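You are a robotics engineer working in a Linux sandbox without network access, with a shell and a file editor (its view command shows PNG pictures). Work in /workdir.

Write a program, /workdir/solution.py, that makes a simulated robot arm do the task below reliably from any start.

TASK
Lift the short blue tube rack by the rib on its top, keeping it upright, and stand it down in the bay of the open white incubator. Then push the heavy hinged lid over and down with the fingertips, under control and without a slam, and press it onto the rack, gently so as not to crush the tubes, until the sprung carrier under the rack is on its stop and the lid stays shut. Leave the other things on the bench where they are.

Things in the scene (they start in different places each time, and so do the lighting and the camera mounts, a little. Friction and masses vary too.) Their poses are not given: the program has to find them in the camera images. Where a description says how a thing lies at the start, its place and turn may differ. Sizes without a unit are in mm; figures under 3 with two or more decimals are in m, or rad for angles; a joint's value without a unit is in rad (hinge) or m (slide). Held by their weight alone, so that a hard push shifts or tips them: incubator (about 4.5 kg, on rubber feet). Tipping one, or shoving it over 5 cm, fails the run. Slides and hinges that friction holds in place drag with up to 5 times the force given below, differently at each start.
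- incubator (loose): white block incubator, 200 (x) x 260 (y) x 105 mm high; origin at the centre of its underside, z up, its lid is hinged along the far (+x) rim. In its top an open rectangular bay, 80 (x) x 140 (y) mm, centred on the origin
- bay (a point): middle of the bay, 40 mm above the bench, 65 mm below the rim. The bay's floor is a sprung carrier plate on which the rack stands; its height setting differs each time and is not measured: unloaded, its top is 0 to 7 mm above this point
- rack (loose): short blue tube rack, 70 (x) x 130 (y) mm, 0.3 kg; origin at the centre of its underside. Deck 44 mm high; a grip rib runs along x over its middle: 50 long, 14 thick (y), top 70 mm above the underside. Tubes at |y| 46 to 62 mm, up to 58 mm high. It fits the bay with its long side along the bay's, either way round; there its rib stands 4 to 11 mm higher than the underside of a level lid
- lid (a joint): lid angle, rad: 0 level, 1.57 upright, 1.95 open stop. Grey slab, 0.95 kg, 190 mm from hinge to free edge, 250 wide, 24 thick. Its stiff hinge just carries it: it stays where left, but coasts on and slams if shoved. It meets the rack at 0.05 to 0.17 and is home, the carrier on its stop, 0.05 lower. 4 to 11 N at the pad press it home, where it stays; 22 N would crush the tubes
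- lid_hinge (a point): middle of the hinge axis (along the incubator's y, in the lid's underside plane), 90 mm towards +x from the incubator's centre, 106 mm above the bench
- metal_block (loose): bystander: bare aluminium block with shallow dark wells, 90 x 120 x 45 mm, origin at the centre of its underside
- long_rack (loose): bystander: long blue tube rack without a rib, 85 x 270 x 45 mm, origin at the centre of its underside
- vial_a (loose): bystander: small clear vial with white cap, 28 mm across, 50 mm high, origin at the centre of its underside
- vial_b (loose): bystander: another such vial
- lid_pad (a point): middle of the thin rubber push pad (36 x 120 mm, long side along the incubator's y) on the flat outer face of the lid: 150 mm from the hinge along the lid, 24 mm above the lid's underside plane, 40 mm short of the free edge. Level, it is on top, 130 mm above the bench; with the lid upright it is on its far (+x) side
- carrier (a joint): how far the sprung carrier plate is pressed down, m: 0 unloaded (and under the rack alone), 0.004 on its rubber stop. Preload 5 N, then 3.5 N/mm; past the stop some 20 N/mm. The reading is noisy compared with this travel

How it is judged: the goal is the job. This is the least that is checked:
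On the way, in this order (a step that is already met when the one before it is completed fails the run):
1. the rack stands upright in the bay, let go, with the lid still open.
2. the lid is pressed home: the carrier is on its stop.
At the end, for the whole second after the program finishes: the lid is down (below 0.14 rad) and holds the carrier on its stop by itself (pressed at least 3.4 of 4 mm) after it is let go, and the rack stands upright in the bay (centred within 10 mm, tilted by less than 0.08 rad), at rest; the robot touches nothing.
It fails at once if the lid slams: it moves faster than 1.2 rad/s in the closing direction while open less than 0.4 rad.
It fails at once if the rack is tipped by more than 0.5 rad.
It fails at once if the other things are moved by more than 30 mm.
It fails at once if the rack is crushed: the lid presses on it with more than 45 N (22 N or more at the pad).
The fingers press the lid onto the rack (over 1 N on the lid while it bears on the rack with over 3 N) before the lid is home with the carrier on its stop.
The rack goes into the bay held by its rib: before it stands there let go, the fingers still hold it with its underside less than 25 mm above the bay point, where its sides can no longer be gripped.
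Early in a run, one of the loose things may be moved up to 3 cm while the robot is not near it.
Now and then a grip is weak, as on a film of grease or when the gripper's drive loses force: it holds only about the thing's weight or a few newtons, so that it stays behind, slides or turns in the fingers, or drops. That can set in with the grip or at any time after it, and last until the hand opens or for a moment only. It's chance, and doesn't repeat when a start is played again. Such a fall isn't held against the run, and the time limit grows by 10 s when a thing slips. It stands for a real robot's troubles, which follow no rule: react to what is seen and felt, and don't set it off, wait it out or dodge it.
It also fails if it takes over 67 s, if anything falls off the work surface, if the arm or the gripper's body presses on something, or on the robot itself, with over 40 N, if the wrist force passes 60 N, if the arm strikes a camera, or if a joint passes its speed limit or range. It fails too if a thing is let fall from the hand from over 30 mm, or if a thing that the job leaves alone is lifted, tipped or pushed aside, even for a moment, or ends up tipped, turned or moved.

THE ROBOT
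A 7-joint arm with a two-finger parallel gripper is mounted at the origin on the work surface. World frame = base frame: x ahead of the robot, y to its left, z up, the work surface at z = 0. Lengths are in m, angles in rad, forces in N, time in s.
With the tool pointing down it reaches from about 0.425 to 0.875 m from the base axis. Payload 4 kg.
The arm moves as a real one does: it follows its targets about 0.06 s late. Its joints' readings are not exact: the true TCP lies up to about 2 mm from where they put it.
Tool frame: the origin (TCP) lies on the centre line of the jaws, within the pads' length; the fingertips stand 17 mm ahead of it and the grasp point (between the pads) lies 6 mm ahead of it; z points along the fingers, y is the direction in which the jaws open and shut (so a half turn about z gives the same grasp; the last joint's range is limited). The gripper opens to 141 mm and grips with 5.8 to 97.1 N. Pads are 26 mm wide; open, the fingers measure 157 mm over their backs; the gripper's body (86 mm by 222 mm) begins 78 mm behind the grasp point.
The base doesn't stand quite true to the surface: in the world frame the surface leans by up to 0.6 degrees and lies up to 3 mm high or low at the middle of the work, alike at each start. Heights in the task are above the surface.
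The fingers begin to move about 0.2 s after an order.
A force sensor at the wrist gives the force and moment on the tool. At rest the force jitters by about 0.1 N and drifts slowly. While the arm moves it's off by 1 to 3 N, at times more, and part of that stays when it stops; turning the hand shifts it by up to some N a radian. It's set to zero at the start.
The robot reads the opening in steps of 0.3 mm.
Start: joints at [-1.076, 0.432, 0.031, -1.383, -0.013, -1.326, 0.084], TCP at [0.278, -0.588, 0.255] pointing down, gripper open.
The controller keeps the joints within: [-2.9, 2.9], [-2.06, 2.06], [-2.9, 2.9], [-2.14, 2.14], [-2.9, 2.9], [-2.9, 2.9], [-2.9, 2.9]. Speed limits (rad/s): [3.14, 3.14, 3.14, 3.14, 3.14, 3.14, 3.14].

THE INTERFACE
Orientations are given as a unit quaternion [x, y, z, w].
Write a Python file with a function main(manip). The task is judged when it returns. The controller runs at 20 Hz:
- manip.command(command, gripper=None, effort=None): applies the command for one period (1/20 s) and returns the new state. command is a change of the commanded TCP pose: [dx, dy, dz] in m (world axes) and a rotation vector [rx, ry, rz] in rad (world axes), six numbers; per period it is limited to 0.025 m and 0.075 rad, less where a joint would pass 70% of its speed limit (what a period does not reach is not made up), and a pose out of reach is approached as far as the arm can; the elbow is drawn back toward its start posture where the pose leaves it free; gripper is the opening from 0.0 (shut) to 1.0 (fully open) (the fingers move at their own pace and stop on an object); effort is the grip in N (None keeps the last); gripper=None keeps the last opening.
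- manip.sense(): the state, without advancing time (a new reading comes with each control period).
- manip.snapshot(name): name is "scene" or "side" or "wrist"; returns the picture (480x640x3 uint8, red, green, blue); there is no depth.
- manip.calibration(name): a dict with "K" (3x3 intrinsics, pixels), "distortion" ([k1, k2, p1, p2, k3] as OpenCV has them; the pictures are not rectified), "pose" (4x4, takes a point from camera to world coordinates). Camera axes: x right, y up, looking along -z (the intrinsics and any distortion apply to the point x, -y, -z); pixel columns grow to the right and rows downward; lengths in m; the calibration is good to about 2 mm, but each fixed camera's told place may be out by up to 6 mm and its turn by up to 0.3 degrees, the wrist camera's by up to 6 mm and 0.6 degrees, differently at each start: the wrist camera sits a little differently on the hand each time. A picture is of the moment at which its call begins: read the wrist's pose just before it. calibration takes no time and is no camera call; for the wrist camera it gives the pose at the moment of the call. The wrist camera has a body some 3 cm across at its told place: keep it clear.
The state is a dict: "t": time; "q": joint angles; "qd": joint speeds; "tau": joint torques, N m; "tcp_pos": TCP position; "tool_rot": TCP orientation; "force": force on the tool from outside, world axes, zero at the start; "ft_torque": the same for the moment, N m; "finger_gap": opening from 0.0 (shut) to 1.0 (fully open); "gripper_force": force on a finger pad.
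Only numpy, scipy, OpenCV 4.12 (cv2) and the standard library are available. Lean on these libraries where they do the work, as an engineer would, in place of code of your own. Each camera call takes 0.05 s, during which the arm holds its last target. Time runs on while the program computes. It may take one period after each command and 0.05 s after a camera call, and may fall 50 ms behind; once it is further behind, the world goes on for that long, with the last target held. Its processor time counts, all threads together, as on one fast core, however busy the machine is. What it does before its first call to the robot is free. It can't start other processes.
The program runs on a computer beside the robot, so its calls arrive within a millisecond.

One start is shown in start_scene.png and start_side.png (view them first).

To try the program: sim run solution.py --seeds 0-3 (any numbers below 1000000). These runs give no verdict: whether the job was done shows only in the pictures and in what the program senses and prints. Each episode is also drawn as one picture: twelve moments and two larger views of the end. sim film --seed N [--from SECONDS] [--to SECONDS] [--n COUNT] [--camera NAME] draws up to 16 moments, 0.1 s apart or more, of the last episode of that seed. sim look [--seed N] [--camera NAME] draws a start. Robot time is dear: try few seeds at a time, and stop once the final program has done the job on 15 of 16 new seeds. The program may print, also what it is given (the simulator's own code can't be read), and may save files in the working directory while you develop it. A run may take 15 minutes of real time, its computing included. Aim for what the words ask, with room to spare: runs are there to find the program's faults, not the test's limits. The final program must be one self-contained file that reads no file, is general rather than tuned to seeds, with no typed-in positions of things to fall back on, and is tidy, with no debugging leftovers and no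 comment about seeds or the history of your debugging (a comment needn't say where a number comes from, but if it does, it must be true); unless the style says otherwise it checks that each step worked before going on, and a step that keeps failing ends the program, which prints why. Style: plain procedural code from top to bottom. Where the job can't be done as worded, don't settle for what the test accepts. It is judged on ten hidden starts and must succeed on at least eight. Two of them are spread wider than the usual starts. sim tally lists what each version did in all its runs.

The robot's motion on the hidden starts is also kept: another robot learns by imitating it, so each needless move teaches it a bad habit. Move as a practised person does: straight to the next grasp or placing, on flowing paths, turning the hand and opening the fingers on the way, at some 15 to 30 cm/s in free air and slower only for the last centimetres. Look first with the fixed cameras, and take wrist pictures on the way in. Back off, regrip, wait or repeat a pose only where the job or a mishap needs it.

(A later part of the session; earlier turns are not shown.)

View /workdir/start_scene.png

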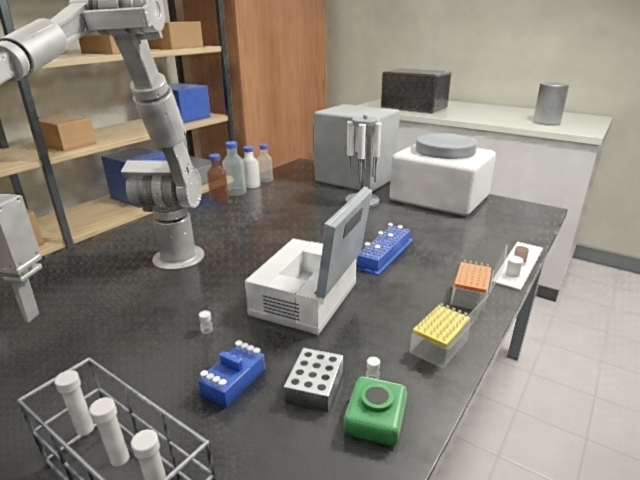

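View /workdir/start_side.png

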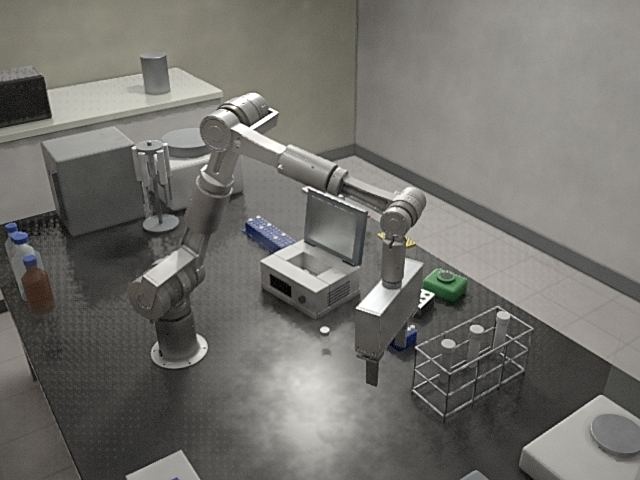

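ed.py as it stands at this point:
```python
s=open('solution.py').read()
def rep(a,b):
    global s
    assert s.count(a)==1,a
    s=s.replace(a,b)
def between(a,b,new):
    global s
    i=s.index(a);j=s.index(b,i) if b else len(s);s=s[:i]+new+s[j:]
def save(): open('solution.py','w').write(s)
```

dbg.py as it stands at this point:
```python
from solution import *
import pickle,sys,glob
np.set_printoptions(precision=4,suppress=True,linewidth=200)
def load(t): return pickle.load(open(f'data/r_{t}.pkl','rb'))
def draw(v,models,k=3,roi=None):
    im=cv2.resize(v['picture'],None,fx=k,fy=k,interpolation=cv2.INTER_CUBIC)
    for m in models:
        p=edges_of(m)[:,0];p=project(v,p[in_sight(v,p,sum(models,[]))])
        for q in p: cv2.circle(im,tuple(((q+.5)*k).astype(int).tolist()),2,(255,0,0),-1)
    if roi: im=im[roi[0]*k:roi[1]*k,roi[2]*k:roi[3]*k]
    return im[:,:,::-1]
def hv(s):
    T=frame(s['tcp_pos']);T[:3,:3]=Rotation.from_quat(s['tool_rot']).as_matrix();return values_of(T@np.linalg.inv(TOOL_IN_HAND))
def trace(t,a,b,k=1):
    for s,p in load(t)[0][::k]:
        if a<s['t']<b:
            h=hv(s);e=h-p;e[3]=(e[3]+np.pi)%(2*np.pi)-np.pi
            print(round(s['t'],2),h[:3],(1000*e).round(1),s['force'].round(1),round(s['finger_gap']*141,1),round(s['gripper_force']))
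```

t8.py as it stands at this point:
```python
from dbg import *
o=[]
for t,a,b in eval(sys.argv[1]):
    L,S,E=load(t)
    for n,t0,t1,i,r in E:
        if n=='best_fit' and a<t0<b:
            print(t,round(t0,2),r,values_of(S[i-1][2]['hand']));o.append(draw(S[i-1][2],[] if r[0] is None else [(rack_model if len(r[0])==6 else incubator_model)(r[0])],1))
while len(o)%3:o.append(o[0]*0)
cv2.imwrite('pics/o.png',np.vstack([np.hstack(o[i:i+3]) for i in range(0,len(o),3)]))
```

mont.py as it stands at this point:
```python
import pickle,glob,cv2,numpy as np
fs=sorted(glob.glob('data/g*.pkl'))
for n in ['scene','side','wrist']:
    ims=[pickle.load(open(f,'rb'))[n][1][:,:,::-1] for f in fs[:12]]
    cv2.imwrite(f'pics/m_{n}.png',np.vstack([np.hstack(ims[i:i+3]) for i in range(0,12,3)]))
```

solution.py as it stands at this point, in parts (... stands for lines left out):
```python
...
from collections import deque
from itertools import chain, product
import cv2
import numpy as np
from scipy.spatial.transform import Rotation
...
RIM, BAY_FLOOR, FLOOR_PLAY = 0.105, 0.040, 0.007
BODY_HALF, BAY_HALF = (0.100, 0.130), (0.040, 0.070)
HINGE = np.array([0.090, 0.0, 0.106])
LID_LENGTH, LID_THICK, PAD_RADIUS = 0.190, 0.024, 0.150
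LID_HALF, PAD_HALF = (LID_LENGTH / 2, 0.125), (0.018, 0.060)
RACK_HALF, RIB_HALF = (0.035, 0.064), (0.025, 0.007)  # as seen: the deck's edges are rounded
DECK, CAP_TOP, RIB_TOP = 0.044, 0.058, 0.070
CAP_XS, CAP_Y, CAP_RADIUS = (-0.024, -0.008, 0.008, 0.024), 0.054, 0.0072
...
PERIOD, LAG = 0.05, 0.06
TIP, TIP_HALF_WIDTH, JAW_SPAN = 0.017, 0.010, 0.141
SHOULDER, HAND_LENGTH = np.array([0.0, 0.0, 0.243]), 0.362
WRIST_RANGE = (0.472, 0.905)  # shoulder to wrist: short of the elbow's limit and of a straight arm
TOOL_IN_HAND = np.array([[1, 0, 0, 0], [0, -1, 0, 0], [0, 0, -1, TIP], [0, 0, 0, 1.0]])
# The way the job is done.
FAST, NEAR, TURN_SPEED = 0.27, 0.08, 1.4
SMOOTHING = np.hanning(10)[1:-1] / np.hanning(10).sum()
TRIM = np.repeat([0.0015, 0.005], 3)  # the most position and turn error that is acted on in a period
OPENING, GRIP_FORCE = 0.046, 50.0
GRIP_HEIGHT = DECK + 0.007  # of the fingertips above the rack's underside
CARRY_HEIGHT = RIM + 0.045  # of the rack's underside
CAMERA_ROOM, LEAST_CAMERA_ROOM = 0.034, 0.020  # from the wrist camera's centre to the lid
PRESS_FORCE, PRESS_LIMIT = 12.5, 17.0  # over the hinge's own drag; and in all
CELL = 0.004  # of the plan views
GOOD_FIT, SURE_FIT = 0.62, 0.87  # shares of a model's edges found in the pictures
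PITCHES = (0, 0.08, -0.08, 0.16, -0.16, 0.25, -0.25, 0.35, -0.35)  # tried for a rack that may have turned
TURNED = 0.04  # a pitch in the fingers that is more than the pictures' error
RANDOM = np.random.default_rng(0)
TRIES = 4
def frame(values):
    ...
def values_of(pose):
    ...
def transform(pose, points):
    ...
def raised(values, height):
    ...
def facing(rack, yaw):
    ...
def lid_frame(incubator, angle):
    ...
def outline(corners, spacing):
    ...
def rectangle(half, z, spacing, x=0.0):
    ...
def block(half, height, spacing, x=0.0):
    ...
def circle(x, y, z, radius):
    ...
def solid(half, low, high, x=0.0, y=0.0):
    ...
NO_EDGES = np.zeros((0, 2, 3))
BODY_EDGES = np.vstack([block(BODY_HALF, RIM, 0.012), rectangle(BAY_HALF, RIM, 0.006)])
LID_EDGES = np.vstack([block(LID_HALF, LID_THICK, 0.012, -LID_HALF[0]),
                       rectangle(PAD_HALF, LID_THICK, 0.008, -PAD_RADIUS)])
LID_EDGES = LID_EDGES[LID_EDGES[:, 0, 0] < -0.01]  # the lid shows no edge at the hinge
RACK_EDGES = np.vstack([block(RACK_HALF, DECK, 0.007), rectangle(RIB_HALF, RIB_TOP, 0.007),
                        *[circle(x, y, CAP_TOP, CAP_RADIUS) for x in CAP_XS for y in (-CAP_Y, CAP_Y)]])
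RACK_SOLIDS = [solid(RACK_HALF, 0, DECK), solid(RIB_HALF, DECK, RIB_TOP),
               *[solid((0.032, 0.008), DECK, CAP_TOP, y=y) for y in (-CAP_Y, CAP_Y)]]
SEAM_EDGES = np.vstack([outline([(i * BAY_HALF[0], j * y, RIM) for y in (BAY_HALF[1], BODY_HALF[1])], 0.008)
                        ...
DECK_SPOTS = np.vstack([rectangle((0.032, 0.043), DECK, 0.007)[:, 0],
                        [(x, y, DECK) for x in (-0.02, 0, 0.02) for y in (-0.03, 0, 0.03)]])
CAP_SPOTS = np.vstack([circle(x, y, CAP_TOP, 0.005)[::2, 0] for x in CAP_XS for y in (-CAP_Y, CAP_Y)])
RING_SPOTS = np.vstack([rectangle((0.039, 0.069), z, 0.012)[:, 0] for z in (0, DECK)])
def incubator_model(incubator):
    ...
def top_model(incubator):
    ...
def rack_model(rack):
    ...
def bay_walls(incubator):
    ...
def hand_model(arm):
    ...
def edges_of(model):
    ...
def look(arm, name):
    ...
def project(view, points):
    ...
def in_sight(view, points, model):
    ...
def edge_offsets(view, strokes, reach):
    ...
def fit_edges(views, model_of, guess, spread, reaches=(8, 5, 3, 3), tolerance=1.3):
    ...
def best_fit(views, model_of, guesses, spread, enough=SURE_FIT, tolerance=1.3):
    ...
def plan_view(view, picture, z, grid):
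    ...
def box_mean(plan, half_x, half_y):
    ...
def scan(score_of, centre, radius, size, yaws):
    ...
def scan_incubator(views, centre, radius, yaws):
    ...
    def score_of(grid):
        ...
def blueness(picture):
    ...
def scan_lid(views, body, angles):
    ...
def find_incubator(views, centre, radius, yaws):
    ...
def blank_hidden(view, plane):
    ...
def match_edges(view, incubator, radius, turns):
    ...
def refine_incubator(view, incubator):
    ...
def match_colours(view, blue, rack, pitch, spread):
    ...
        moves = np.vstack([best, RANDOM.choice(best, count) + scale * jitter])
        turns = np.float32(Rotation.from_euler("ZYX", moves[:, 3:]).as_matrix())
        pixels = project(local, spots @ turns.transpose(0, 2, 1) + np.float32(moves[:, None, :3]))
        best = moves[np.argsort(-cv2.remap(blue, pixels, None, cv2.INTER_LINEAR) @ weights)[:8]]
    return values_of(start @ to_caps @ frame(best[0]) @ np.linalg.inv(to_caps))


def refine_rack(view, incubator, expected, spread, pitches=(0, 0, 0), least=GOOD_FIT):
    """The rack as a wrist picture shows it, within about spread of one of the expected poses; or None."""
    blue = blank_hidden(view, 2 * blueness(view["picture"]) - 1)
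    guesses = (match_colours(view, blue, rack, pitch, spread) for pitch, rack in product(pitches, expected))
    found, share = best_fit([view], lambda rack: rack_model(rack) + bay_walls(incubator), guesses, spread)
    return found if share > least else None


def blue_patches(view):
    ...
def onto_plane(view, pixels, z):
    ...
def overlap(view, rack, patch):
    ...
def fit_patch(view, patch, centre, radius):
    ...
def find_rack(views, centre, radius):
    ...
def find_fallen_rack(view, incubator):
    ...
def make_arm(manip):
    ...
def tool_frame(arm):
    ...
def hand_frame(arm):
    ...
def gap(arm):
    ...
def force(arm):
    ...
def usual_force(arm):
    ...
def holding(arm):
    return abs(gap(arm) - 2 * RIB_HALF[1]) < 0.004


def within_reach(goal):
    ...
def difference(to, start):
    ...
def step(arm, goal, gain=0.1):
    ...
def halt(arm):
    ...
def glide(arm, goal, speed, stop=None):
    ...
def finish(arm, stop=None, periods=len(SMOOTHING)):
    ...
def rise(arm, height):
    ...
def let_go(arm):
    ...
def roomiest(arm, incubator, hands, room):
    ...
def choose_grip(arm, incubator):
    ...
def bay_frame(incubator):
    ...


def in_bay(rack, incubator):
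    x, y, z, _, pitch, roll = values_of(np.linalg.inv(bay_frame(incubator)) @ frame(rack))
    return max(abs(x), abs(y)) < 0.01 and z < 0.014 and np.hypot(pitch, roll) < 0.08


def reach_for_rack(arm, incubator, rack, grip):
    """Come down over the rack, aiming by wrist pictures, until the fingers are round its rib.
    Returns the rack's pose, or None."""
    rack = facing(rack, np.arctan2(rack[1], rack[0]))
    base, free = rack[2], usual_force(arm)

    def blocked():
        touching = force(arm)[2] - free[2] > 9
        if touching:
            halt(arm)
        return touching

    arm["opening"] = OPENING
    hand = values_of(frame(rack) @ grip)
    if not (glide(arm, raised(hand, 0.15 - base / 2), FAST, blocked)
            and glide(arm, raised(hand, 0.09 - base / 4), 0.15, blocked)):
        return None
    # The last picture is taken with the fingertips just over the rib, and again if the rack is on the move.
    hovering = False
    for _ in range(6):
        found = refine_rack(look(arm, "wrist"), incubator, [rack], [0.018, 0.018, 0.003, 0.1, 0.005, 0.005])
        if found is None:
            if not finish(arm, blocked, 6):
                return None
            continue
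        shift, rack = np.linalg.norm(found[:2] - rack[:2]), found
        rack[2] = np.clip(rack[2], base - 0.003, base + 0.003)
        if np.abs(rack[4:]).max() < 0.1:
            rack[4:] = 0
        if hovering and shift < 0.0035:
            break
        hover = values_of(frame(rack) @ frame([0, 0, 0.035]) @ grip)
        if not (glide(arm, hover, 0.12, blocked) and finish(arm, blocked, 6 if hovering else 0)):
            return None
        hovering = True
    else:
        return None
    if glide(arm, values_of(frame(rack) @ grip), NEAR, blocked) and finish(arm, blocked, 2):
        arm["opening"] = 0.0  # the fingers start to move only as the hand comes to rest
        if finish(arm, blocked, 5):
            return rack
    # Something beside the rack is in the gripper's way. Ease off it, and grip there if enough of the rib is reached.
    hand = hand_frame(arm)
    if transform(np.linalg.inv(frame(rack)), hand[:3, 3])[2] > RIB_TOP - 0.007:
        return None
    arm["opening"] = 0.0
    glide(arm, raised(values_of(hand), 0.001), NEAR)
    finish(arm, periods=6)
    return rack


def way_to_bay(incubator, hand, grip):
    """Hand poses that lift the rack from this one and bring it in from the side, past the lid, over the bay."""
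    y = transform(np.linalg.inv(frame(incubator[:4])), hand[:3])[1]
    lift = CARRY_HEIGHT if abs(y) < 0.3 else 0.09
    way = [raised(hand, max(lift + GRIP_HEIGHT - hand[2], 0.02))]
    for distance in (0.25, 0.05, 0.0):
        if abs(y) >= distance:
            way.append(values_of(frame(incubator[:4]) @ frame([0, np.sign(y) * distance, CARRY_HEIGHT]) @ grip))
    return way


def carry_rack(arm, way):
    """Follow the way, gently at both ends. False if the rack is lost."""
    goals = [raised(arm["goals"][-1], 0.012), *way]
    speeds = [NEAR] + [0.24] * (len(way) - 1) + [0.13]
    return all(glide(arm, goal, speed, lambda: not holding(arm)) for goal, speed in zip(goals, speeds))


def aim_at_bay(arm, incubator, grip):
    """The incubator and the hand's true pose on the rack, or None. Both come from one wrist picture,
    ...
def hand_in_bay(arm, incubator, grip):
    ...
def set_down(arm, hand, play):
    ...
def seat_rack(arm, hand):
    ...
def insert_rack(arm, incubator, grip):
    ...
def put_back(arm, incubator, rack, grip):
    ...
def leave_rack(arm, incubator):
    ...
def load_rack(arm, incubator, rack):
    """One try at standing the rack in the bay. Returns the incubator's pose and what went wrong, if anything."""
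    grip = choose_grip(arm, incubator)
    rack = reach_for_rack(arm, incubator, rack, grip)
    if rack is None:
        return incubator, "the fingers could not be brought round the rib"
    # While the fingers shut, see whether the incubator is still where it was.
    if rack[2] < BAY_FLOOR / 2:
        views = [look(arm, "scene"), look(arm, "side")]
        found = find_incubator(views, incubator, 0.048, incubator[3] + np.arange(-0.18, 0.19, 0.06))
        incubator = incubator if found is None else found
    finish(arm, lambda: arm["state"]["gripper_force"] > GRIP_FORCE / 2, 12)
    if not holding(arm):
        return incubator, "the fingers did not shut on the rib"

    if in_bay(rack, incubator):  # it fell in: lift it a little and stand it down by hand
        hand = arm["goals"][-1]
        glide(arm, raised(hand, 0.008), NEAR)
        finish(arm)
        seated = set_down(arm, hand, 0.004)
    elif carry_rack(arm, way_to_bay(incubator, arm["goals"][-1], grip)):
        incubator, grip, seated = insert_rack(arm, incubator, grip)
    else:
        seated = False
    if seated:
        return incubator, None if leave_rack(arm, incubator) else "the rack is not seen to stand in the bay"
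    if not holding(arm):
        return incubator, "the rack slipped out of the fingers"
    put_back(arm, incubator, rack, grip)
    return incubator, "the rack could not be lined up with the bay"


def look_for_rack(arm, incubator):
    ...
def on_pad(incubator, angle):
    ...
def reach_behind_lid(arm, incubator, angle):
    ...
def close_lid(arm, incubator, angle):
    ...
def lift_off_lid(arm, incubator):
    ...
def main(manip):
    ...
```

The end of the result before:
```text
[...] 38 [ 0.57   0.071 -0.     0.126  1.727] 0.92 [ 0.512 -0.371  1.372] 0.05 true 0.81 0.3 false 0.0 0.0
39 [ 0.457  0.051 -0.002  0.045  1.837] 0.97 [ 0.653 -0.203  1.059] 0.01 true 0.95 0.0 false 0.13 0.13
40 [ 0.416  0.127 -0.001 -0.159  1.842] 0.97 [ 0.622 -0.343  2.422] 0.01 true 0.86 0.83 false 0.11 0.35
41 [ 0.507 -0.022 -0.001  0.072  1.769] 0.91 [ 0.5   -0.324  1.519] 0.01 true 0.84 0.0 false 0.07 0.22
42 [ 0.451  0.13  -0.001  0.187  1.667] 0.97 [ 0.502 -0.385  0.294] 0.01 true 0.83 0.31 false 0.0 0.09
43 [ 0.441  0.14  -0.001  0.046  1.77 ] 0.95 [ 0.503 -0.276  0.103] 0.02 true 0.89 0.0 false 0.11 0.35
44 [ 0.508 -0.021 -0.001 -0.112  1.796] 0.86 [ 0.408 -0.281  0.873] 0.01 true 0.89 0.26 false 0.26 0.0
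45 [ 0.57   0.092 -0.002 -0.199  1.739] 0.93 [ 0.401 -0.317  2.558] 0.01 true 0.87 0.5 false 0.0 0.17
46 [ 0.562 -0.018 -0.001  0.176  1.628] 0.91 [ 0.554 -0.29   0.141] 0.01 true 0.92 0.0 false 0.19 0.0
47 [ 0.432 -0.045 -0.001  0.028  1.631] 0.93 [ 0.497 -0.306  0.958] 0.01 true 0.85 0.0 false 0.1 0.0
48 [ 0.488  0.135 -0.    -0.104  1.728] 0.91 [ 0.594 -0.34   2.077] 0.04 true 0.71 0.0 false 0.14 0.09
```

```bash
cd /workdir; python3 - <<'E'
from ed import *
between("def way_to_bay","def carry_rack",'''def way_to_bay(incubator, hand, grip):
    """Hand poses that lift the rack from this one and bring it in from the side, past the lid, over the bay."""
    y = transform(np.linalg.inv(frame(incubator[:4])), hand[:3])[1]
    if abs(y) > 0.3:  # there is room to turn the hand before it gets to the lid
        lift, entry = 0.09, (0.25, CARRY_HEIGHT)
    else:
        lift, entry = OVER_LID_HEIGHT, (0.15, OVER_LID_HEIGHT)
    way = [raised(hand, max(lift + GRIP_HEIGHT - hand[2], 0.02))]
    for distance, height in (entry, (0.05, CARRY_HEIGHT), (0.0, CARRY_HEIGHT)):
        if abs(y) >= distance:
            way.append(values_of(frame(incubator[:4]) @ frame([0, np.sign(y) * distance, height]) @ grip))
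    return way


''')
rep("CAMERA_ROOM, LEAST","OVER_LID_HEIGHT = 0.180  # of the rack's underside, for the gripper's body to pass over the open lid\nCAMERA_ROOM, LEAST")
save()
E
for s in 40 41 42 43 44 45; do sim look --seed $s --camera scene >/dev/null; done; python3 - <<'E'
import cv2,pickle,glob,numpy as np
a=pickle.load(open(sorted(glob.glob('data/g*.pkl'))[36],'rb'))['scene'][1][:,:,::-1]
for s in range(40,46):
    b=cv2.imread(sorted(glob.glob(f'pics/look_{s}*.png'))[-1]);print(s,b.shape,np.abs(cv2.resize(b[:480,:640],(640,480)).astype(int)-a).mean())
E
```

```text
Traceback (most recent call last):
  File "<stdin>", line 4, in <module>
IndexError: list index out of range
```

```bash
cd /workdir; ls -t pics | head -8; python3 - <<'E'
import cv2,pickle,glob,numpy as np,os
a=pickle.load(open(sorted(glob.glob('data/g*.pkl'))[36],'rb'))['scene'][1][:,:,::-1]
for f in sorted(glob.glob('pics/look*'),key=os.path.getmtime)[-6:]:
    b=cv2.imread(f);print(f,b.shape,np.abs(cv2.resize(b[:480,:640],(640,480)).astype(int)-a).mean())
E
```

```text
look_7.png
look_6.png
look_5.png
look_4.png
look_3.png
look_2.png
o.png
film_44_107.png
pics/look_2.png (480, 640, 3) 55.81134006076389
pics/look_3.png (480, 640, 3) 40.11065863715278
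pics/look_4.png (480, 640, 3) 40.76982204861111
pics/look_5.png (480, 640, 3) 0.0
pics/look_6.png (480, 640, 3) 58.17997829861111
pics/look_7.png (480, 640, 3) 28.288579644097222
```

```bash
cd /workdir; cat solution.py hook.py > dev.py; (sim run dev.py --seeds 43; sim run dev.py --seeds 103) | sed -E 's/array|np.float64//g'
```

```text
seed 43: ran (17.5 s, 0.3 s of it while the program computed)
  peaks (forces smoothed over 0.04 s; joint_speed as a share of its limit): {'wrist_N': 15.17, 'joint_speed': 0.42}
  printed:
    tag 6aa2e
     0.10- 0.24 find_incubator [ 0.5066 -0.0977  0.0004  0.1322  1.744 ]
     0.24- 0.24 find_rack [ 0.6113 -0.3274  0.      2.5349  0.     -0.0001]
     0.24- 0.24 choose_grip 0.0
     2.24- 2.29 best_fit (([ 0.6182, -0.3579,  0.001 , -0.609 , -0.0054,  0.0006]), (0.8255813953488372))
     2.84- 2.90 best_fit (([ 0.618 , -0.3576,  0.0014, -0.6099,  0.0001,  0.    ]), (0.8082191780821918))
     0.24- 3.70 reach_for_rack [ 0.618  -0.3576  0.0014 -0.6099  0.      0.    ]
     3.80- 3.80 find_incubator [ 0.5145 -0.0961  0.0002  0.1302  1.7384]
     3.95- 6.25 carry_rack True
     6.55- 6.55 best_fit (([ 0.5153, -0.0994,  0.1494,  0.1242,  0.006 ,  0.0014]), (0.8943089430894309))
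     6.55- 6.55 best_fit (([ 0.512 , -0.1016,  0.002 ,  0.1264,  1.7384]), (0.9))
     6.50- 6.55 aim_at_bay (([ 0.512 , -0.1016,  0.002 ,  0.1264,  1.7384]), ([ 0.0005,  0.0015,  0.0499,  0.0037, -0.0074, -0.0012]))
     6.55- 6.55 hand_in_bay (([ 0.5123, -0.1   ,  0.0955,  0.1301, -0.0074, -0.0012]), True)
     6.90- 8.45 set_down True
     9.25- 9.25 best_fit (([ 0.5132, -0.102 ,  0.0457,  0.1298, -0.0035, -0.0033]), (0.9387755102040817))
     8.45- 9.25 leave_rack True
    10.90-15.30 close_lid None
    16.15-16.20 best_fit (([ 0.5102, -0.1024,  0.0003,  0.1376, -0.0071]), (0.7848101265822784))
    15.30-16.20 lift_off_lid -0.007079263984756043
    Done: the rack is in the bay and the lid stays down at -0.01 rad.
seed 43 drawn, picture: /workdir/pics/film_82_43.png
1 run
seed 103: ran (17.73 s, 0.33 s of it while the program computed)
  peaks (forces smoothed over 0.04 s; joint_speed as a share of its limit): {'wrist_N': 13.9, 'joint_speed': 0.38}
  printed:
    tag 4f7fc
     0.10- 0.23 find_incubator [ 0.5057  0.0566 -0.0011  0.1395  1.8136]
     0.23- 0.23 find_rack [ 0.4708 -0.342  -0.      1.5392 -0.     -0.0001]
     0.23- 0.23 choose_grip 0.0
     1.82- 1.88 best_fit (([ 0.4687, -0.3308,  0.001 , -1.6013,  0.0025,  0.0079]), (0.8413793103448276))
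     2.38- 2.42 best_fit (([ 0.4682, -0.3314,  0.0011, -1.6002,  0.0015,  0.0017]), (0.832))
     0.23- 3.23 reach_for_rack [ 0.4682 -0.3314  0.0011 -1.6002  0.      0.    ]
     3.33- 3.33 find_incubator [ 0.5174  0.0715 -0.0007  0.1428  1.817 ]
     3.48- 6.42 carry_rack True
     6.72- 6.72 best_fit (([0.5147, 0.0638, 0.148 , 0.1369, 0.0134, 0.0046]), (0.8870967741935484))
     6.72- 6.72 best_fit (([0.5171, 0.0688, 0.0013, 0.1455, 1.817 ]), (0.9518072289156626))
     6.67- 6.72 aim_at_bay (([0.5171, 0.0688, 0.0013, 0.1455, 1.817 ]), ([ 0.0034,  0.0041,  0.0515,  0.0034, -0.0166, -0.0048]))
     6.72- 6.72 hand_in_bay (([ 0.5198,  0.0734,  0.0962,  0.1489, -0.0166, -0.0048]), True)
     7.03- 8.68 set_down True
     9.47- 9.53 best_fit (([ 0.5182,  0.0688,  0.0418,  0.1479, -0.0037,  0.0071]), (0.8686868686868687))
     8.68- 9.53 leave_rack True
    11.22-15.53 close_lid None
    16.38-16.38 best_fit (([ 0.5161,  0.0686, -0.002 ,  0.1397,  0.0004]), (0.8024691358024691))
    15.53-16.38 lift_off_lid 0.00038755336942183655
    Done: the rack is in the bay and the lid stays down at 0.00 rad.
seed 103 drawn, picture: /workdir/pics/film_83_103.png
1 run
```

```bash
cd /workdir; python3 - <<'E'
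from dbg import *
for t in '6aa2e 4f7fc'.split():
    L,S,E=load(t);t1=[x[2] for x in E if x[0]=='close_lid'][0]
    print(t,' '.join(f"{hv(s)[2]*1e3:.1f}:{s['force'][2]:.1f}" for s,p in L if t1-1.1<s['t']<t1+.2))
import re
s=open('solution.py').read()
print('unused:',[n for n in re.findall(r'^def (\w+)',s,re.M)+re.findall(r'\b[A-Z][A-Z_]{2,}\b',s) if len(re.findall(r'\b'+n+r'\b',s))<2])
E
awk 'length>120{print FNR": "$0}' solution.py; sim run solution.py --seeds 200-207 | grep -v drawn
```

```text
6aa2e 152.7:2.4 151.2:2.0 149.7:1.9 148.2:2.9 146.8:3.1 145.4:3.6 144.2:4.9 143.0:6.3 141.9:6.9 140.8:7.7 139.8:8.4 138.9:8.6 138.1:9.6 137.6:10.2 137.2:10.7 136.9:11.4 136.8:11.8 136.6:12.4 136.5:12.9 136.4:13.4 136.2:14.1 136.1:14.9 135.9:15.4 135.9:15.6 135.9:15.3
4f7fc 157.2:1.0 155.6:1.2 154.0:1.0 152.4:1.2 150.9:1.0 149.3:1.1 147.8:1.4 146.4:1.2 145.0:1.1 143.7:2.7 142.5:3.4 141.3:4.1 140.1:5.2 138.9:6.0 137.8:7.4 136.8:8.0 135.9:8.5 135.3:9.6 134.9:11.3 134.7:12.5 134.6:13.3 134.5:13.8 134.4:14.2 134.4:13.8 134.4:13.5
unused: ['main', 'WARP_INVERSE_MAP', 'MORPH_CLOSE', 'RETR_EXTERNAL', 'CHAIN_APPROX_SIMPLE']
seed 200: ran (17.31 s, 0.11 s of it while the program computed)
  peaks (forces smoothed over 0.04 s; joint_speed as a share of its limit): {'wrist_N': 14.5, 'joint_speed': 0.48}
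  printed:
    Done: the rack is in the bay and the lid stays down at 0.04 rad.
seed 201: ran (20.73 s, 0.68 s of it while the program computed)
  peaks (forces smoothed over 0.04 s; joint_speed as a share of its limit): {'wrist_N': 14.3, 'joint_speed': 0.39}
  printed:
    Try 1: the rack slipped out of the fingers.
    Done: the rack is in the bay and the lid stays down at 0.04 rad.
seed 202: ran (12.57 s, 0.17 s of it while the program computed)
  peaks (forces smoothed over 0.04 s; joint_speed as a share of its limit): {'wrist_N': 27.39, 'joint_speed': 0.24}
  printed:
    Try 1: the fingers could not be brought round the rib.
    Try 2: the fingers could not be brought round the rib.
    Try 3: the fingers could not be brought round the rib.
    Try 4: the fingers could not be brought round the rib.
    Stopped: the rack could not be stood in the bay.
seed 203: ran (16.28 s, 0.13 s of it while the program computed)
  peaks (forces smoothed over 0.04 s; joint_speed as a share of its limit): {'wrist_N': 14.98, 'joint_speed': 0.49}
  printed:
    Done: the rack is in the bay and the lid stays down at 0.08 rad.
seed 204: ran (17.54 s, 0.09 s of it while the program computed)
  peaks (forces smoothed over 0.04 s; joint_speed as a share of its limit): {'wrist_N': 14.07, 'joint_speed': 0.47}
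  printed:
    Done: the rack is in the bay and the lid stays down at 0.01 rad.
seed 205: ran (16.92 s, 0.12 s of it while the program computed)
  peaks (forces smoothed over 0.04 s; joint_speed as a share of its limit): {'wrist_N': 13.32, 'joint_speed': 0.36}
  printed:
    Done: the rack is in the bay and the lid stays down at 0.01 rad.
seed 206: ran (18.46 s, 0.91 s of it while the program computed)
  peaks (forces smoothed over 0.04 s; joint_speed as a share of its limit): {'wrist_N': 3.64, 'joint_speed': 0.18}
  printed:
    Try 1: the fingers could not be brought round the rib.
    Try 2: the fingers could not be brought round the rib.
    Try 3: the fingers could not be brought round the rib.
    Try 4: the fingers could not be brought round the rib.
    Stopped: the rack could not be stood in the bay.
seed 207: ran (17.22 s, 0.12 s of it while the program computed)
  peaks (forces smoothed over 0.04 s; joint_speed as a share of its limit): {'wrist_N': 14.45, 'joint_speed': 0.5}
  printed:
    Done: the rack is in the bay and the lid stays down at 0.04 rad.
8 run
```

```bash
cd /workdir; sed 's/^TRIES = 4/TRIES = 1/' solution.py | cat - hook.py > dev.py; (sim run dev.py --seeds 202; sim run dev.py --seeds 206) | sed -E 's/array|np.float64//g' | tee out.txt; T=($(grep tag out.txt | awk '{print $2}')); python3 t8.py "[('${T[0]}',0,8),('${T[1]}',0,3.6)]"; python3 -c "
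from dbg import *
trace('${T[0]}',2.2,3.3)"
```

View /workdir/pics/o.png

```text
seed 202: ran (5.05 s, 0.15 s of it while the program computed)
  peaks (forces smoothed over 0.04 s; joint_speed as a share of its limit): {'wrist_N': 27.0, 'joint_speed': 0.24}
  printed:
    tag f0b1d
     0.10- 0.25 find_incubator [ 0.5195 -0.0392 -0.0021  0.0725  1.6775]
     0.25- 0.25 find_rack [ 0.4988 -0.4146 -0.      0.1285  0.0001 -0.0002]
     0.25- 0.25 choose_grip -0.020000000000000018
     1.75- 1.75 best_fit (([ 0.492 , -0.4107, -0.0011,  0.132 , -0.002 , -0.0037]), (0.9210526315789473))
     2.25- 2.25 best_fit (([ 0.4915, -0.4108, -0.0008,  0.1298,  0.0025, -0.0032]), (0.9389312977099237))
     0.25- 2.75 reach_for_rack None
    Try 1: the fingers could not be brought round the rib.
     3.75- 3.75 best_fit (([ 0.4931, -0.4107, -0.0013,  0.1326, -0.0201, -0.0051]), (0.8771929824561403))
     3.75- 3.75 find_fallen_rack [ 0.4931 -0.4107 -0.0013  0.1326 -0.0201 -0.0051]
    Stopped: the rack could not be stood in the bay.
seed 202 drawn, picture: /workdir/pics/film_92_202.png
1 run
seed 206: ran (7.82 s, 1.12 s of it while the program computed)
  peaks (forces smoothed over 0.04 s; joint_speed as a share of its limit): {'wrist_N': 3.64, 'joint_speed': 0.15}
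  printed:
    tag 715d3
     0.10- 0.23 find_incubator [ 0.4447  0.0475 -0.0019 -0.0761  1.8211]
     0.23- 0.23 find_rack [ 0.6555 -0.1986  0.      2.4573 -0.0001 -0.    ]
     0.23- 0.23 choose_grip 0.0
     2.68- 2.73 best_fit (([ 0.6574, -0.1936, -0.0014, -0.6662, -0.0023, -0.0017]), (0.4658385093167702))
     3.08- 3.13 best_fit (([ 0.6572, -0.1933, -0.0002, -0.6691, -0.0011,  0.0037]), (0.4391891891891892))
     3.48- 3.53 best_fit (([ 0.657 , -0.1935, -0.0007, -0.6685,  0.0006,  0.0006]), (0.45454545454545453))
     3.88- 3.88 best_fit (([ 0.6572, -0.1933, -0.0009, -0.6662, -0.0009,  0.0016]), (0.4533333333333333))
     4.28- 4.34 best_fit (([ 0.6572, -0.1931, -0.001 , -0.6685, -0.0004,  0.0037]), (0.45517241379310347))
     4.69- 4.75 best_fit (([ 0.6568, -0.1937, -0.0007, -0.6656,  0.0007, -0.0062]), (0.48344370860927155))
     0.23- 5.05 reach_for_rack None
    Try 1: the fingers could not be brought round the rib.
     5.75- 6.42 best_fit (([ 0.6504, -0.1859, -0.0022,  2.4753, -0.1633, -0.0242]), (0.5855263157894737))
     5.75- 6.42 find_fallen_rack None
     6.52- 6.52 find_rack [ 0.6419 -0.1839  0.      2.4648 -0.0001 -0.    ]
    Stopped: the rack could not be stood in the bay.
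seed 206 drawn, picture: /workdir/pics/film_93_206.png
1 run
f0b1d 1.75 (array([ 0.492 , -0.4107, -0.0011,  0.132 ,  0.    ,  0.    ]), np.float64(0.9210526315789473)) [ 0.5019 -0.4129  0.1773  0.1302 -0.0226 -0.0013]
f0b1d 2.25 (array([ 0.4915, -0.4108, -0.0008,  0.1298,  0.    ,  0.    ]), np.float64(0.9389312977099237)) [ 0.4943 -0.4145  0.1127  0.1241 -0.0184  0.0032]
f0b1d 3.75 (array([ 0.4931, -0.4107, -0.0013,  0.1326, -0.0201, -0.0051]), np.float64(0.8771929824561403)) [ 0.4921 -0.411   0.1969  0.1308 -0.0023  0.0006]
715d3 2.68 (array([ 0.6574, -0.1936, -0.0014, -0.6662, -0.0023, -0.0017]), np.float64(0.4658385093167702)) [ 0.6583 -0.1981  0.1764 -0.6805 -0.0024  0.0021]
715d3 3.08 (array([ 0.6572, -0.1933, -0.0002, -0.6691, -0.0011,  0.0037]), np.float64(0.4391891891891892)) [ 0.6523 -0.2067  0.1407 -0.6927  0.0049 -0.005 ]
715d3 3.48 (array([ 0.657 , -0.1935, -0.0007, -0.6685,  0.0006,  0.0006]), np.float64(0.45454545454545453)) [ 0.6561 -0.199   0.1398 -0.6818  0.0006  0.0003]
2.3 [ 0.4958 -0.4106  0.1047] [ 1.8  1.2  4.2 -1.   0.5  4.9] [-1.   1.3  0.4] 46.0 0
2.35 [ 0.4976 -0.4108  0.1012] [ 4.3  0.6  6.6  1.3 -3.4  0. ] [ 0.2 -0.4  1.6] 46.0 0
2.4 [ 0.4984 -0.41    0.0951] [ 5.7  1.1  6.   3.1 -5.3 -1.7] [ 0.1  0.1 -0.3] 46.0 0
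2.45 [ 0.4973 -0.4083  0.0893] [ 5.   2.6  5.3  4.1 -2.9  0.8] [ 1.3  1.1 -0.2] 46.0 0
2.5 [ 0.495 -0.408  0.084] [2.9 2.8 4.5 2.9 0.7 3.2] [-0.3 -0.2 -0.5] 46.0 0
2.55 [ 0.4933 -0.409   0.0793] [1.4 1.7 4.  0.6 2.  3.1] [-0.4 -0.2 -0.6] 46.0 0
2.6 [ 0.4924 -0.4104  0.0753] [ 0.6  0.4  3.9 -1.6  1.5  2.1] [-0.5 -0.5 -0.4] 46.0 0
2.65 [ 0.4916 -0.4117  0.0716] [-0.2 -0.9  4.  -3.8  1.   1.3] [-0.  -1.3  0.2] 46.0 0
2.7 [ 0.4907 -0.4129  0.0679] [-1.  -2.1  4.2 -5.8  0.5  0.7] [-0.1 -0.2  0.5] 46.0 0
2.75 [ 0.4913 -0.4148  0.0667] [-0.3 -4.   6.7 -8.8 -0.9 -4.3] [-5.1  8.  21.3] 46.0 0
2.8 [ 0.4922 -0.4164  0.0659] [  0.6  -5.6   5.9  -9.1   0.2 -11.7] [-8.2  4.3 26.5] 46.0 0
2.85 [ 0.4923 -0.4167  0.0658] [  0.7  -5.9   5.5  -7.7  -0.5 -12.3] [-4.9  7.5 25.3] 46.0 0
2.9 [ 0.4923 -0.4167  0.0658] [  0.7  -5.9   3.8  -7.2  -0.9 -12.8] [-4.8  5.8 23.5] 46.0 0
2.95 [ 0.4924 -0.4167  0.0658] [  0.7  -5.9  -0.   -7.2  -1.5 -12.3] [-4.3  4.9 19.6] 46.0 0
3.0 [ 0.4921 -0.4163  0.0663] [ 0.4 -5.5 -6.4 -4.9 -1.3 -9.9] [ 1.  -3.4  3.3] 46.0 0
3.05 [ 0.4903 -0.4123  0.0684] [ -1.4  -1.5 -14.2  -8.5  -0.5   3.9] [ 2.6  4.2 -2.7] 46.0 0
3.1 [ 0.4859 -0.4106  0.0751] [ -5.8   0.2 -19.6  -5.6   8.4  12. ] [-4.1  3.3 -0.9] 46.0 0
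3.15 [ 0.4848 -0.4112  0.0863] [ -6.8  -0.4 -21.8  -7.3  10.1  11.8] [-0.4 -1.  -0.9] 46.0 0
3.2 [ 0.4857 -0.4116  0.1   ] [ -5.9  -0.8 -21.9  -6.4   8.7  10.3] [-0.9 -2.   0.6] 46.0 0
3.25 [ 0.4872 -0.4114  0.1142] [ -4.5  -0.6 -21.5  -4.8   6.5   8.9] [-0.2 -1.7 -1.1] 46.0 0
```

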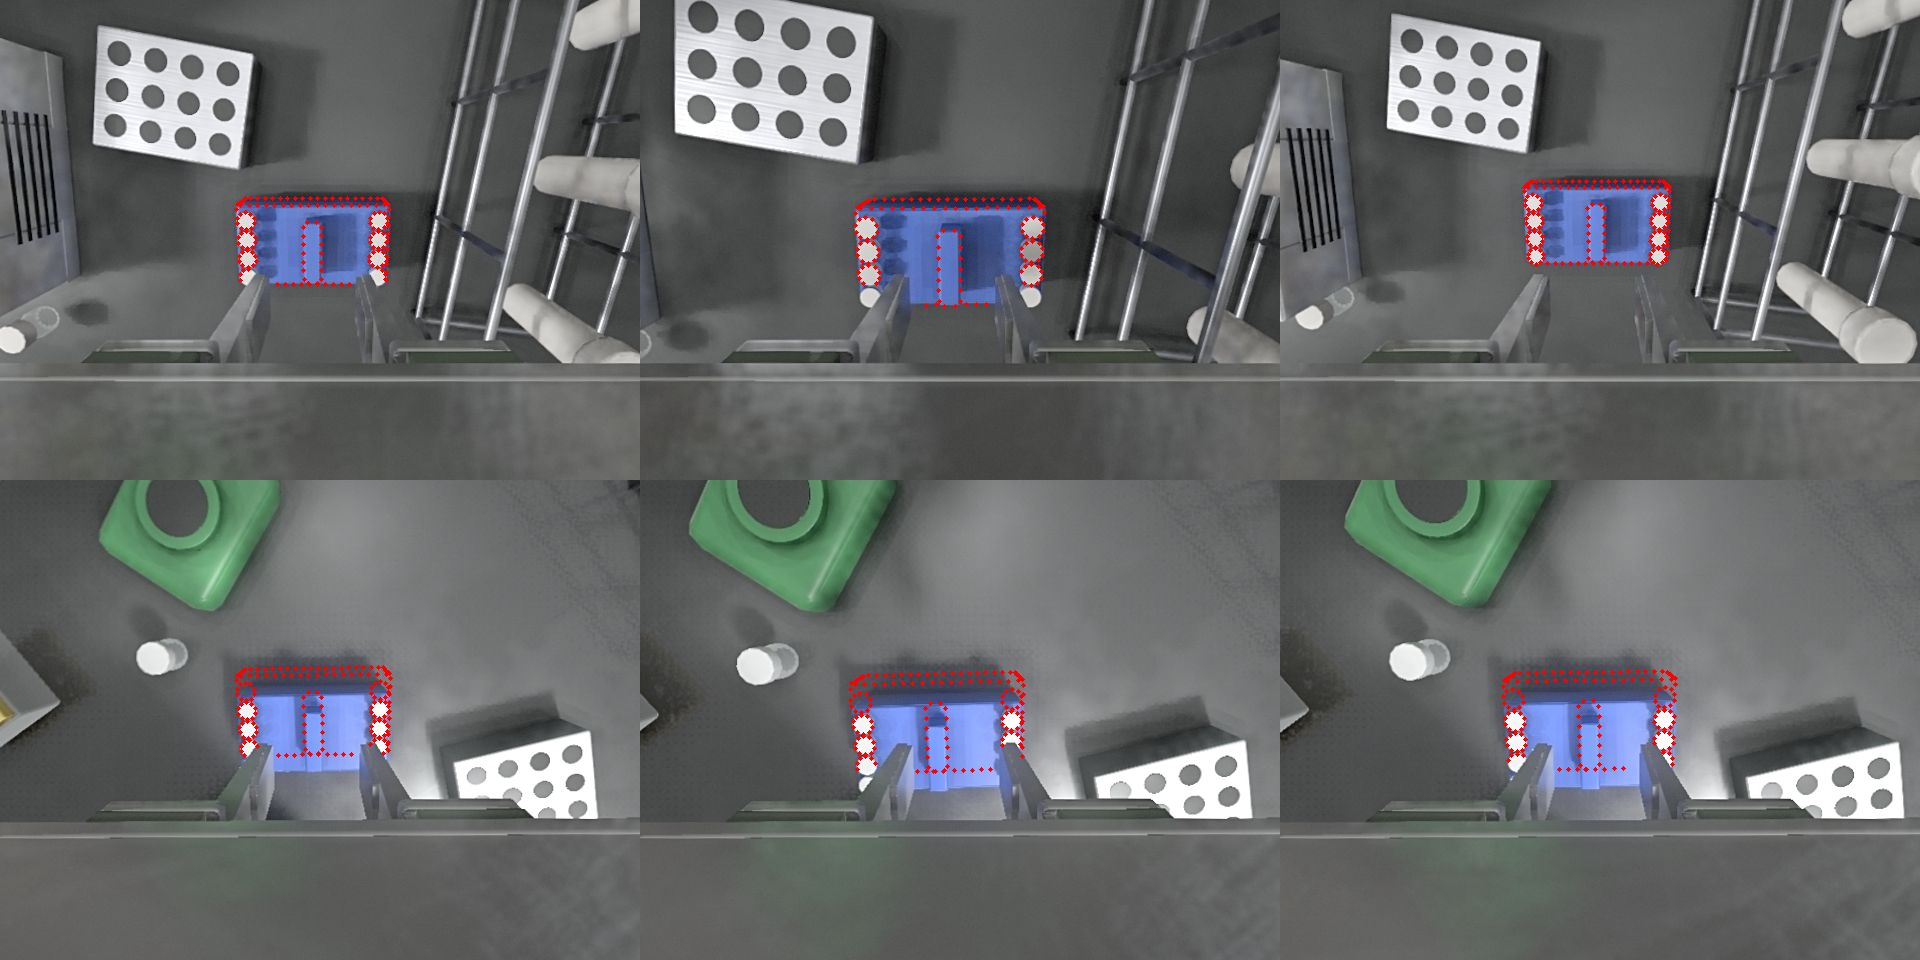

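```bash
cd /workdir; python3 - <<'E'
from dbg import *
for s,p in load('f0b1d')[0]:
    if 2.6<s['t']<2.9: print(s['t'],s['force'],s['ft_torque'],frame(hv(s))[:3,0]@s['ft_torque'])
from ed import *
rep('''    guesses = (match_colours(view, blue, rack, pitch, spread) for pitch, rack in product(pitches, expected))
''','''    matches = (match_colours(view, blue, rack, pitch, spread) for pitch, rack in product(pitches, expected))
    # A match can be out by one cap along the rows.
    guesses = (values_of(frame(match) @ frame([caps * (CAP_XS[1] - CAP_XS[0]), 0, 0]))
               for match in matches for caps in (0, -1, 1))
''')
rep("pitches=(0, 0, 0), least","pitches=(0, 0), least")
between("    if glide(arm, values_of(frame(rack) @ grip), NEAR, blocked)","def way_to_bay",'''    if straddle_rib(arm, values_of(frame(rack) @ grip), blocked):
        return rack
    # Something tall beside the rack may be under one end of the gripper's body: the moment tells which end.
    hand = hand_frame(arm)
    lever = (arm["state"]["ft_torque"] - free_moment) @ hand[:3, 0] / (force(arm) - free)[2]
    if abs(lever) < 0.04:
        return None
    arm["opening"] = OPENING
    rolled = values_of(frame(rack) @ frame([0, 0, 0.004]) @ grip @ frame([0, 0, 0, 0, 0, np.sign(lever) * DODGE_ROLL]))
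    glide(arm, np.r_[rolled[:2], hand[2, 3] + 0.003, rolled[3:]], NEAR)
    finish(arm, periods=3)
    return rack if straddle_rib(arm, rolled, blocked) else None


''')
rep('''def reach_for_rack''','''def straddle_rib(arm, hand, blocked):
    """Go down the last centimetres and order the fingers shut, so that they start as the hand comes to rest."""
    if not (glide(arm, hand, 0.06, blocked) and finish(arm, blocked, 2)):
        return False
    arm["opening"] = 0.0
    if not finish(arm, blocked, 5):  # touching something within the last millimetres: ease off it
        glide(arm, raised(values_of(hand_frame(arm)), 0.001), NEAR)
        finish(arm, periods=5)
    return True


def reach_for_rack''')
rep('''    if straddle_rib(arm, values_of(frame(rack) @ grip), blocked):''','''    free_moment = np.array(arm["state"]["ft_torque"])
    if straddle_rib(arm, values_of(frame(rack) @ grip), blocked):''')
rep('''        return incubator, "the fingers did not shut on the rib"
''','''        return incubator, "the fingers did not shut on the rib"
    level = values_of(frame(rack) @ grip)
    if abs(arm["goals"][-1][5] - level[5]) > DODGE_ROLL / 2:  # level the hand as the rack comes off the bench
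        glide(arm, raised(level, 0.03), NEAR)
''')
rep("abs(gap(arm) - 2 * RIB_HALF[1]) < 0.004","-0.004 < gap(arm) - 2 * RIB_HALF[1] < 0.006")
rep("OVER_LID_HEIGHT = 0.180","DODGE_ROLL = 0.22  # raises one end of the gripper's body by about 2 cm\nOVER_LID_HEIGHT = 0.180")
save()
E
cat > t14.py <<'E'
from dbg import *
import time
for f in sorted(glob.glob('data/r_*.pkl')):
    L,S,E=pickle.load(open(f,'rb'));inc=[x[4] for x in E if x[0]=='find_incubator'][-1];aims=[x for x in E if x[0]=='aim_at_bay'];o=[]
    for n,ts,t1,i,(r,q) in [e for e in E if e[0]=='best_fit']:
        if r is None or len(r)!=6: continue
        v=S[i-1][2];held=any(a[1]<=ts<=a[2] for a in aims);sp=[.008,.004,.007,.01,.04,.005] if held else [.018,.018,.003,.1,.005,.005]
        if q<.6: r=r*[1,1,1,1,0,0]
        t=time.time();F=[refine_rack(v,inc,[r],sp,PITCHES[:3] if held else (0,0)) for j in range(4)];t=(time.time()-t)/4
        o.append(f"{'H' if held else ''}{q:.2f}:"+','.join('--' if x is None else str(round(1e3*np.linalg.norm(x[:3]-r[:3]))) for x in F)+f"({t*1e3:.0f}ms)")
    print(f[7:12],*o)
E
OMP_NUM_THREADS=1 python3 t14.py
```

```text
2.65 [-0.0447 -1.265   0.199 ] [ 0.0162  0.0157 -0.0029] 0.01800515235010549
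2.7 [-0.1446 -0.2298  0.4969] [0.0195 0.0217 0.0005] 0.02205977926590285
2.75 [-5.1467  7.9631 21.2665] [-0.9354 -0.0145 -0.0306] -0.930689409780437
2.8 [-8.1572  4.3181 26.5107] [-2.3851  0.1975 -0.4463] -2.3520608441345705
2.85 [-4.8572  7.5073 25.2517] [-1.5283 -0.0991 -0.1851] -1.5324223256943708
144fa 0.93:0,0,1,0(23ms) 0.91:0,0,1,1(22ms) 0.89:1,1,1,1(63ms) 0.61:--,--,--,--(61ms) 0.92:1,0,0,0(23ms) 0.87:1,1,1,1(25ms) 0.89:0,0,0,0(31ms) H0.93:0,0,1,1(23ms) 0.75:4,--,--,4(64ms)
3f791 0.86:0,0,0,0(65ms) 0.85:1,1,1,1(61ms) H0.87:0,0,0,0(35ms) H0.81:0,0,0,0(85ms) 0.81:0,0,0,0(59ms) 0.76:0,0,0,0(64ms) 0.88:0,0,0,0(49ms) H0.85:4,0,4,4(89ms) 0.90:--,--,--,--(60ms)
41a5d 0.81:1,0,1,0(62ms) 0.84:0,0,0,0(57ms) H0.89:0,0,0,0(19ms) 0.94:0,1,0,1(20ms)
4429e 0.95:0,0,0,0(24ms) 0.97:1,1,1,1(24ms) H0.90:0,0,0,0(24ms) 0.89:0,0,0,0(21ms)
4f7fc 0.84:0,0,0,0(51ms) 0.83:--,--,--,0(53ms) H0.89:0,0,0,0(22ms) 0.87:0,0,0,0(50ms)
6aa2e 0.83:0,0,1,1(57ms) 0.81:0,0,0,0(57ms) H0.89:0,0,0,0(20ms) 0.94:--,--,--,--(56ms)
715d3 0.47:17,17,17,17(53ms) 0.44:17,17,17,17(35ms) 0.45:17,17,17,17(56ms) 0.45:17,17,17,17(56ms) 0.46:17,17,17,17(24ms) 0.48:17,17,17,17(30ms) 0.59:7,7,7,7(55ms)
83c83 0.84:1,1,0,1(56ms) 0.83:1,0,1,1(52ms) H0.87:1,0,3,0(22ms) 0.91:0,0,0,0(30ms)
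8b354 0.85:3,3,2,3(51ms) 0.86:2,2,3,2(32ms) H0.90:0,0,0,--(30ms) 0.91:0,0,0,0(50ms)
9c828 0.81:0,1,0,1(52ms) 0.90:0,1,1,0(17ms) H0.83:0,0,0,0(72ms) 0.88:--,--,--,--(46ms)
d9009 0.93:0,1,0,0(16ms) 0.90:0,0,0,0(22ms) H0.85:0,0,0,0(73ms) 0.78:1,1,0,0(47ms)
db540 0.94:1,1,0,1(16ms) 0.88:0,0,0,0(16ms) 0.90:1,1,1,1(17ms) 0.93:2,2,2,2(16ms) 0.94:0,0,0,0(15ms) H0.90:0,0,0,0(15ms) 0.76:--,0,--,0(49ms)
e0eb1 0.85:1,1,1,1(52ms) 0.93:--,1,1,1(25ms) H0.80:1,1,0,0(73ms) 0.81:0,0,0,0(38ms)
f0b1d 0.92:0,0,0,0(19ms) 0.94:0,0,0,0(21ms) 0.88:0,0,0,0(20ms)
```

```bash
cd /workdir; cat > t15.py <<'E'
from dbg import *
o=[]
for t,k in(('4f7fc',1),('715d3',1),('144fa',3),('e0eb1',1),('6aa2e',3),('8b354',2)):
    L,S,E=load(t);n,ts,t1,i,(r,q)=[e for e in E if e[0]=='best_fit' and e[4][0] is not None and len(e[4][0])==6][k];v=S[i-1][2]
    b=blank_hidden(v,2*blueness(v['picture'])-1);R,G,B=cv2.split(np.float32(v['picture']));raw=np.clip((B-np.maximum(R,G))/(B+15)*2,0,1)
    g=lambda a:cv2.cvtColor(np.uint8(a*255),cv2.COLOR_GRAY2BGR)
    o.append(np.vstack([x[160:360,170:470] for x in(v['picture'][:,:,::-1],g((b+1)/2),g(raw))]))
cv2.imwrite('pics/o.png',np.hstack(o))
E
python3 t15.py
```

View /workdir/pics/o.png

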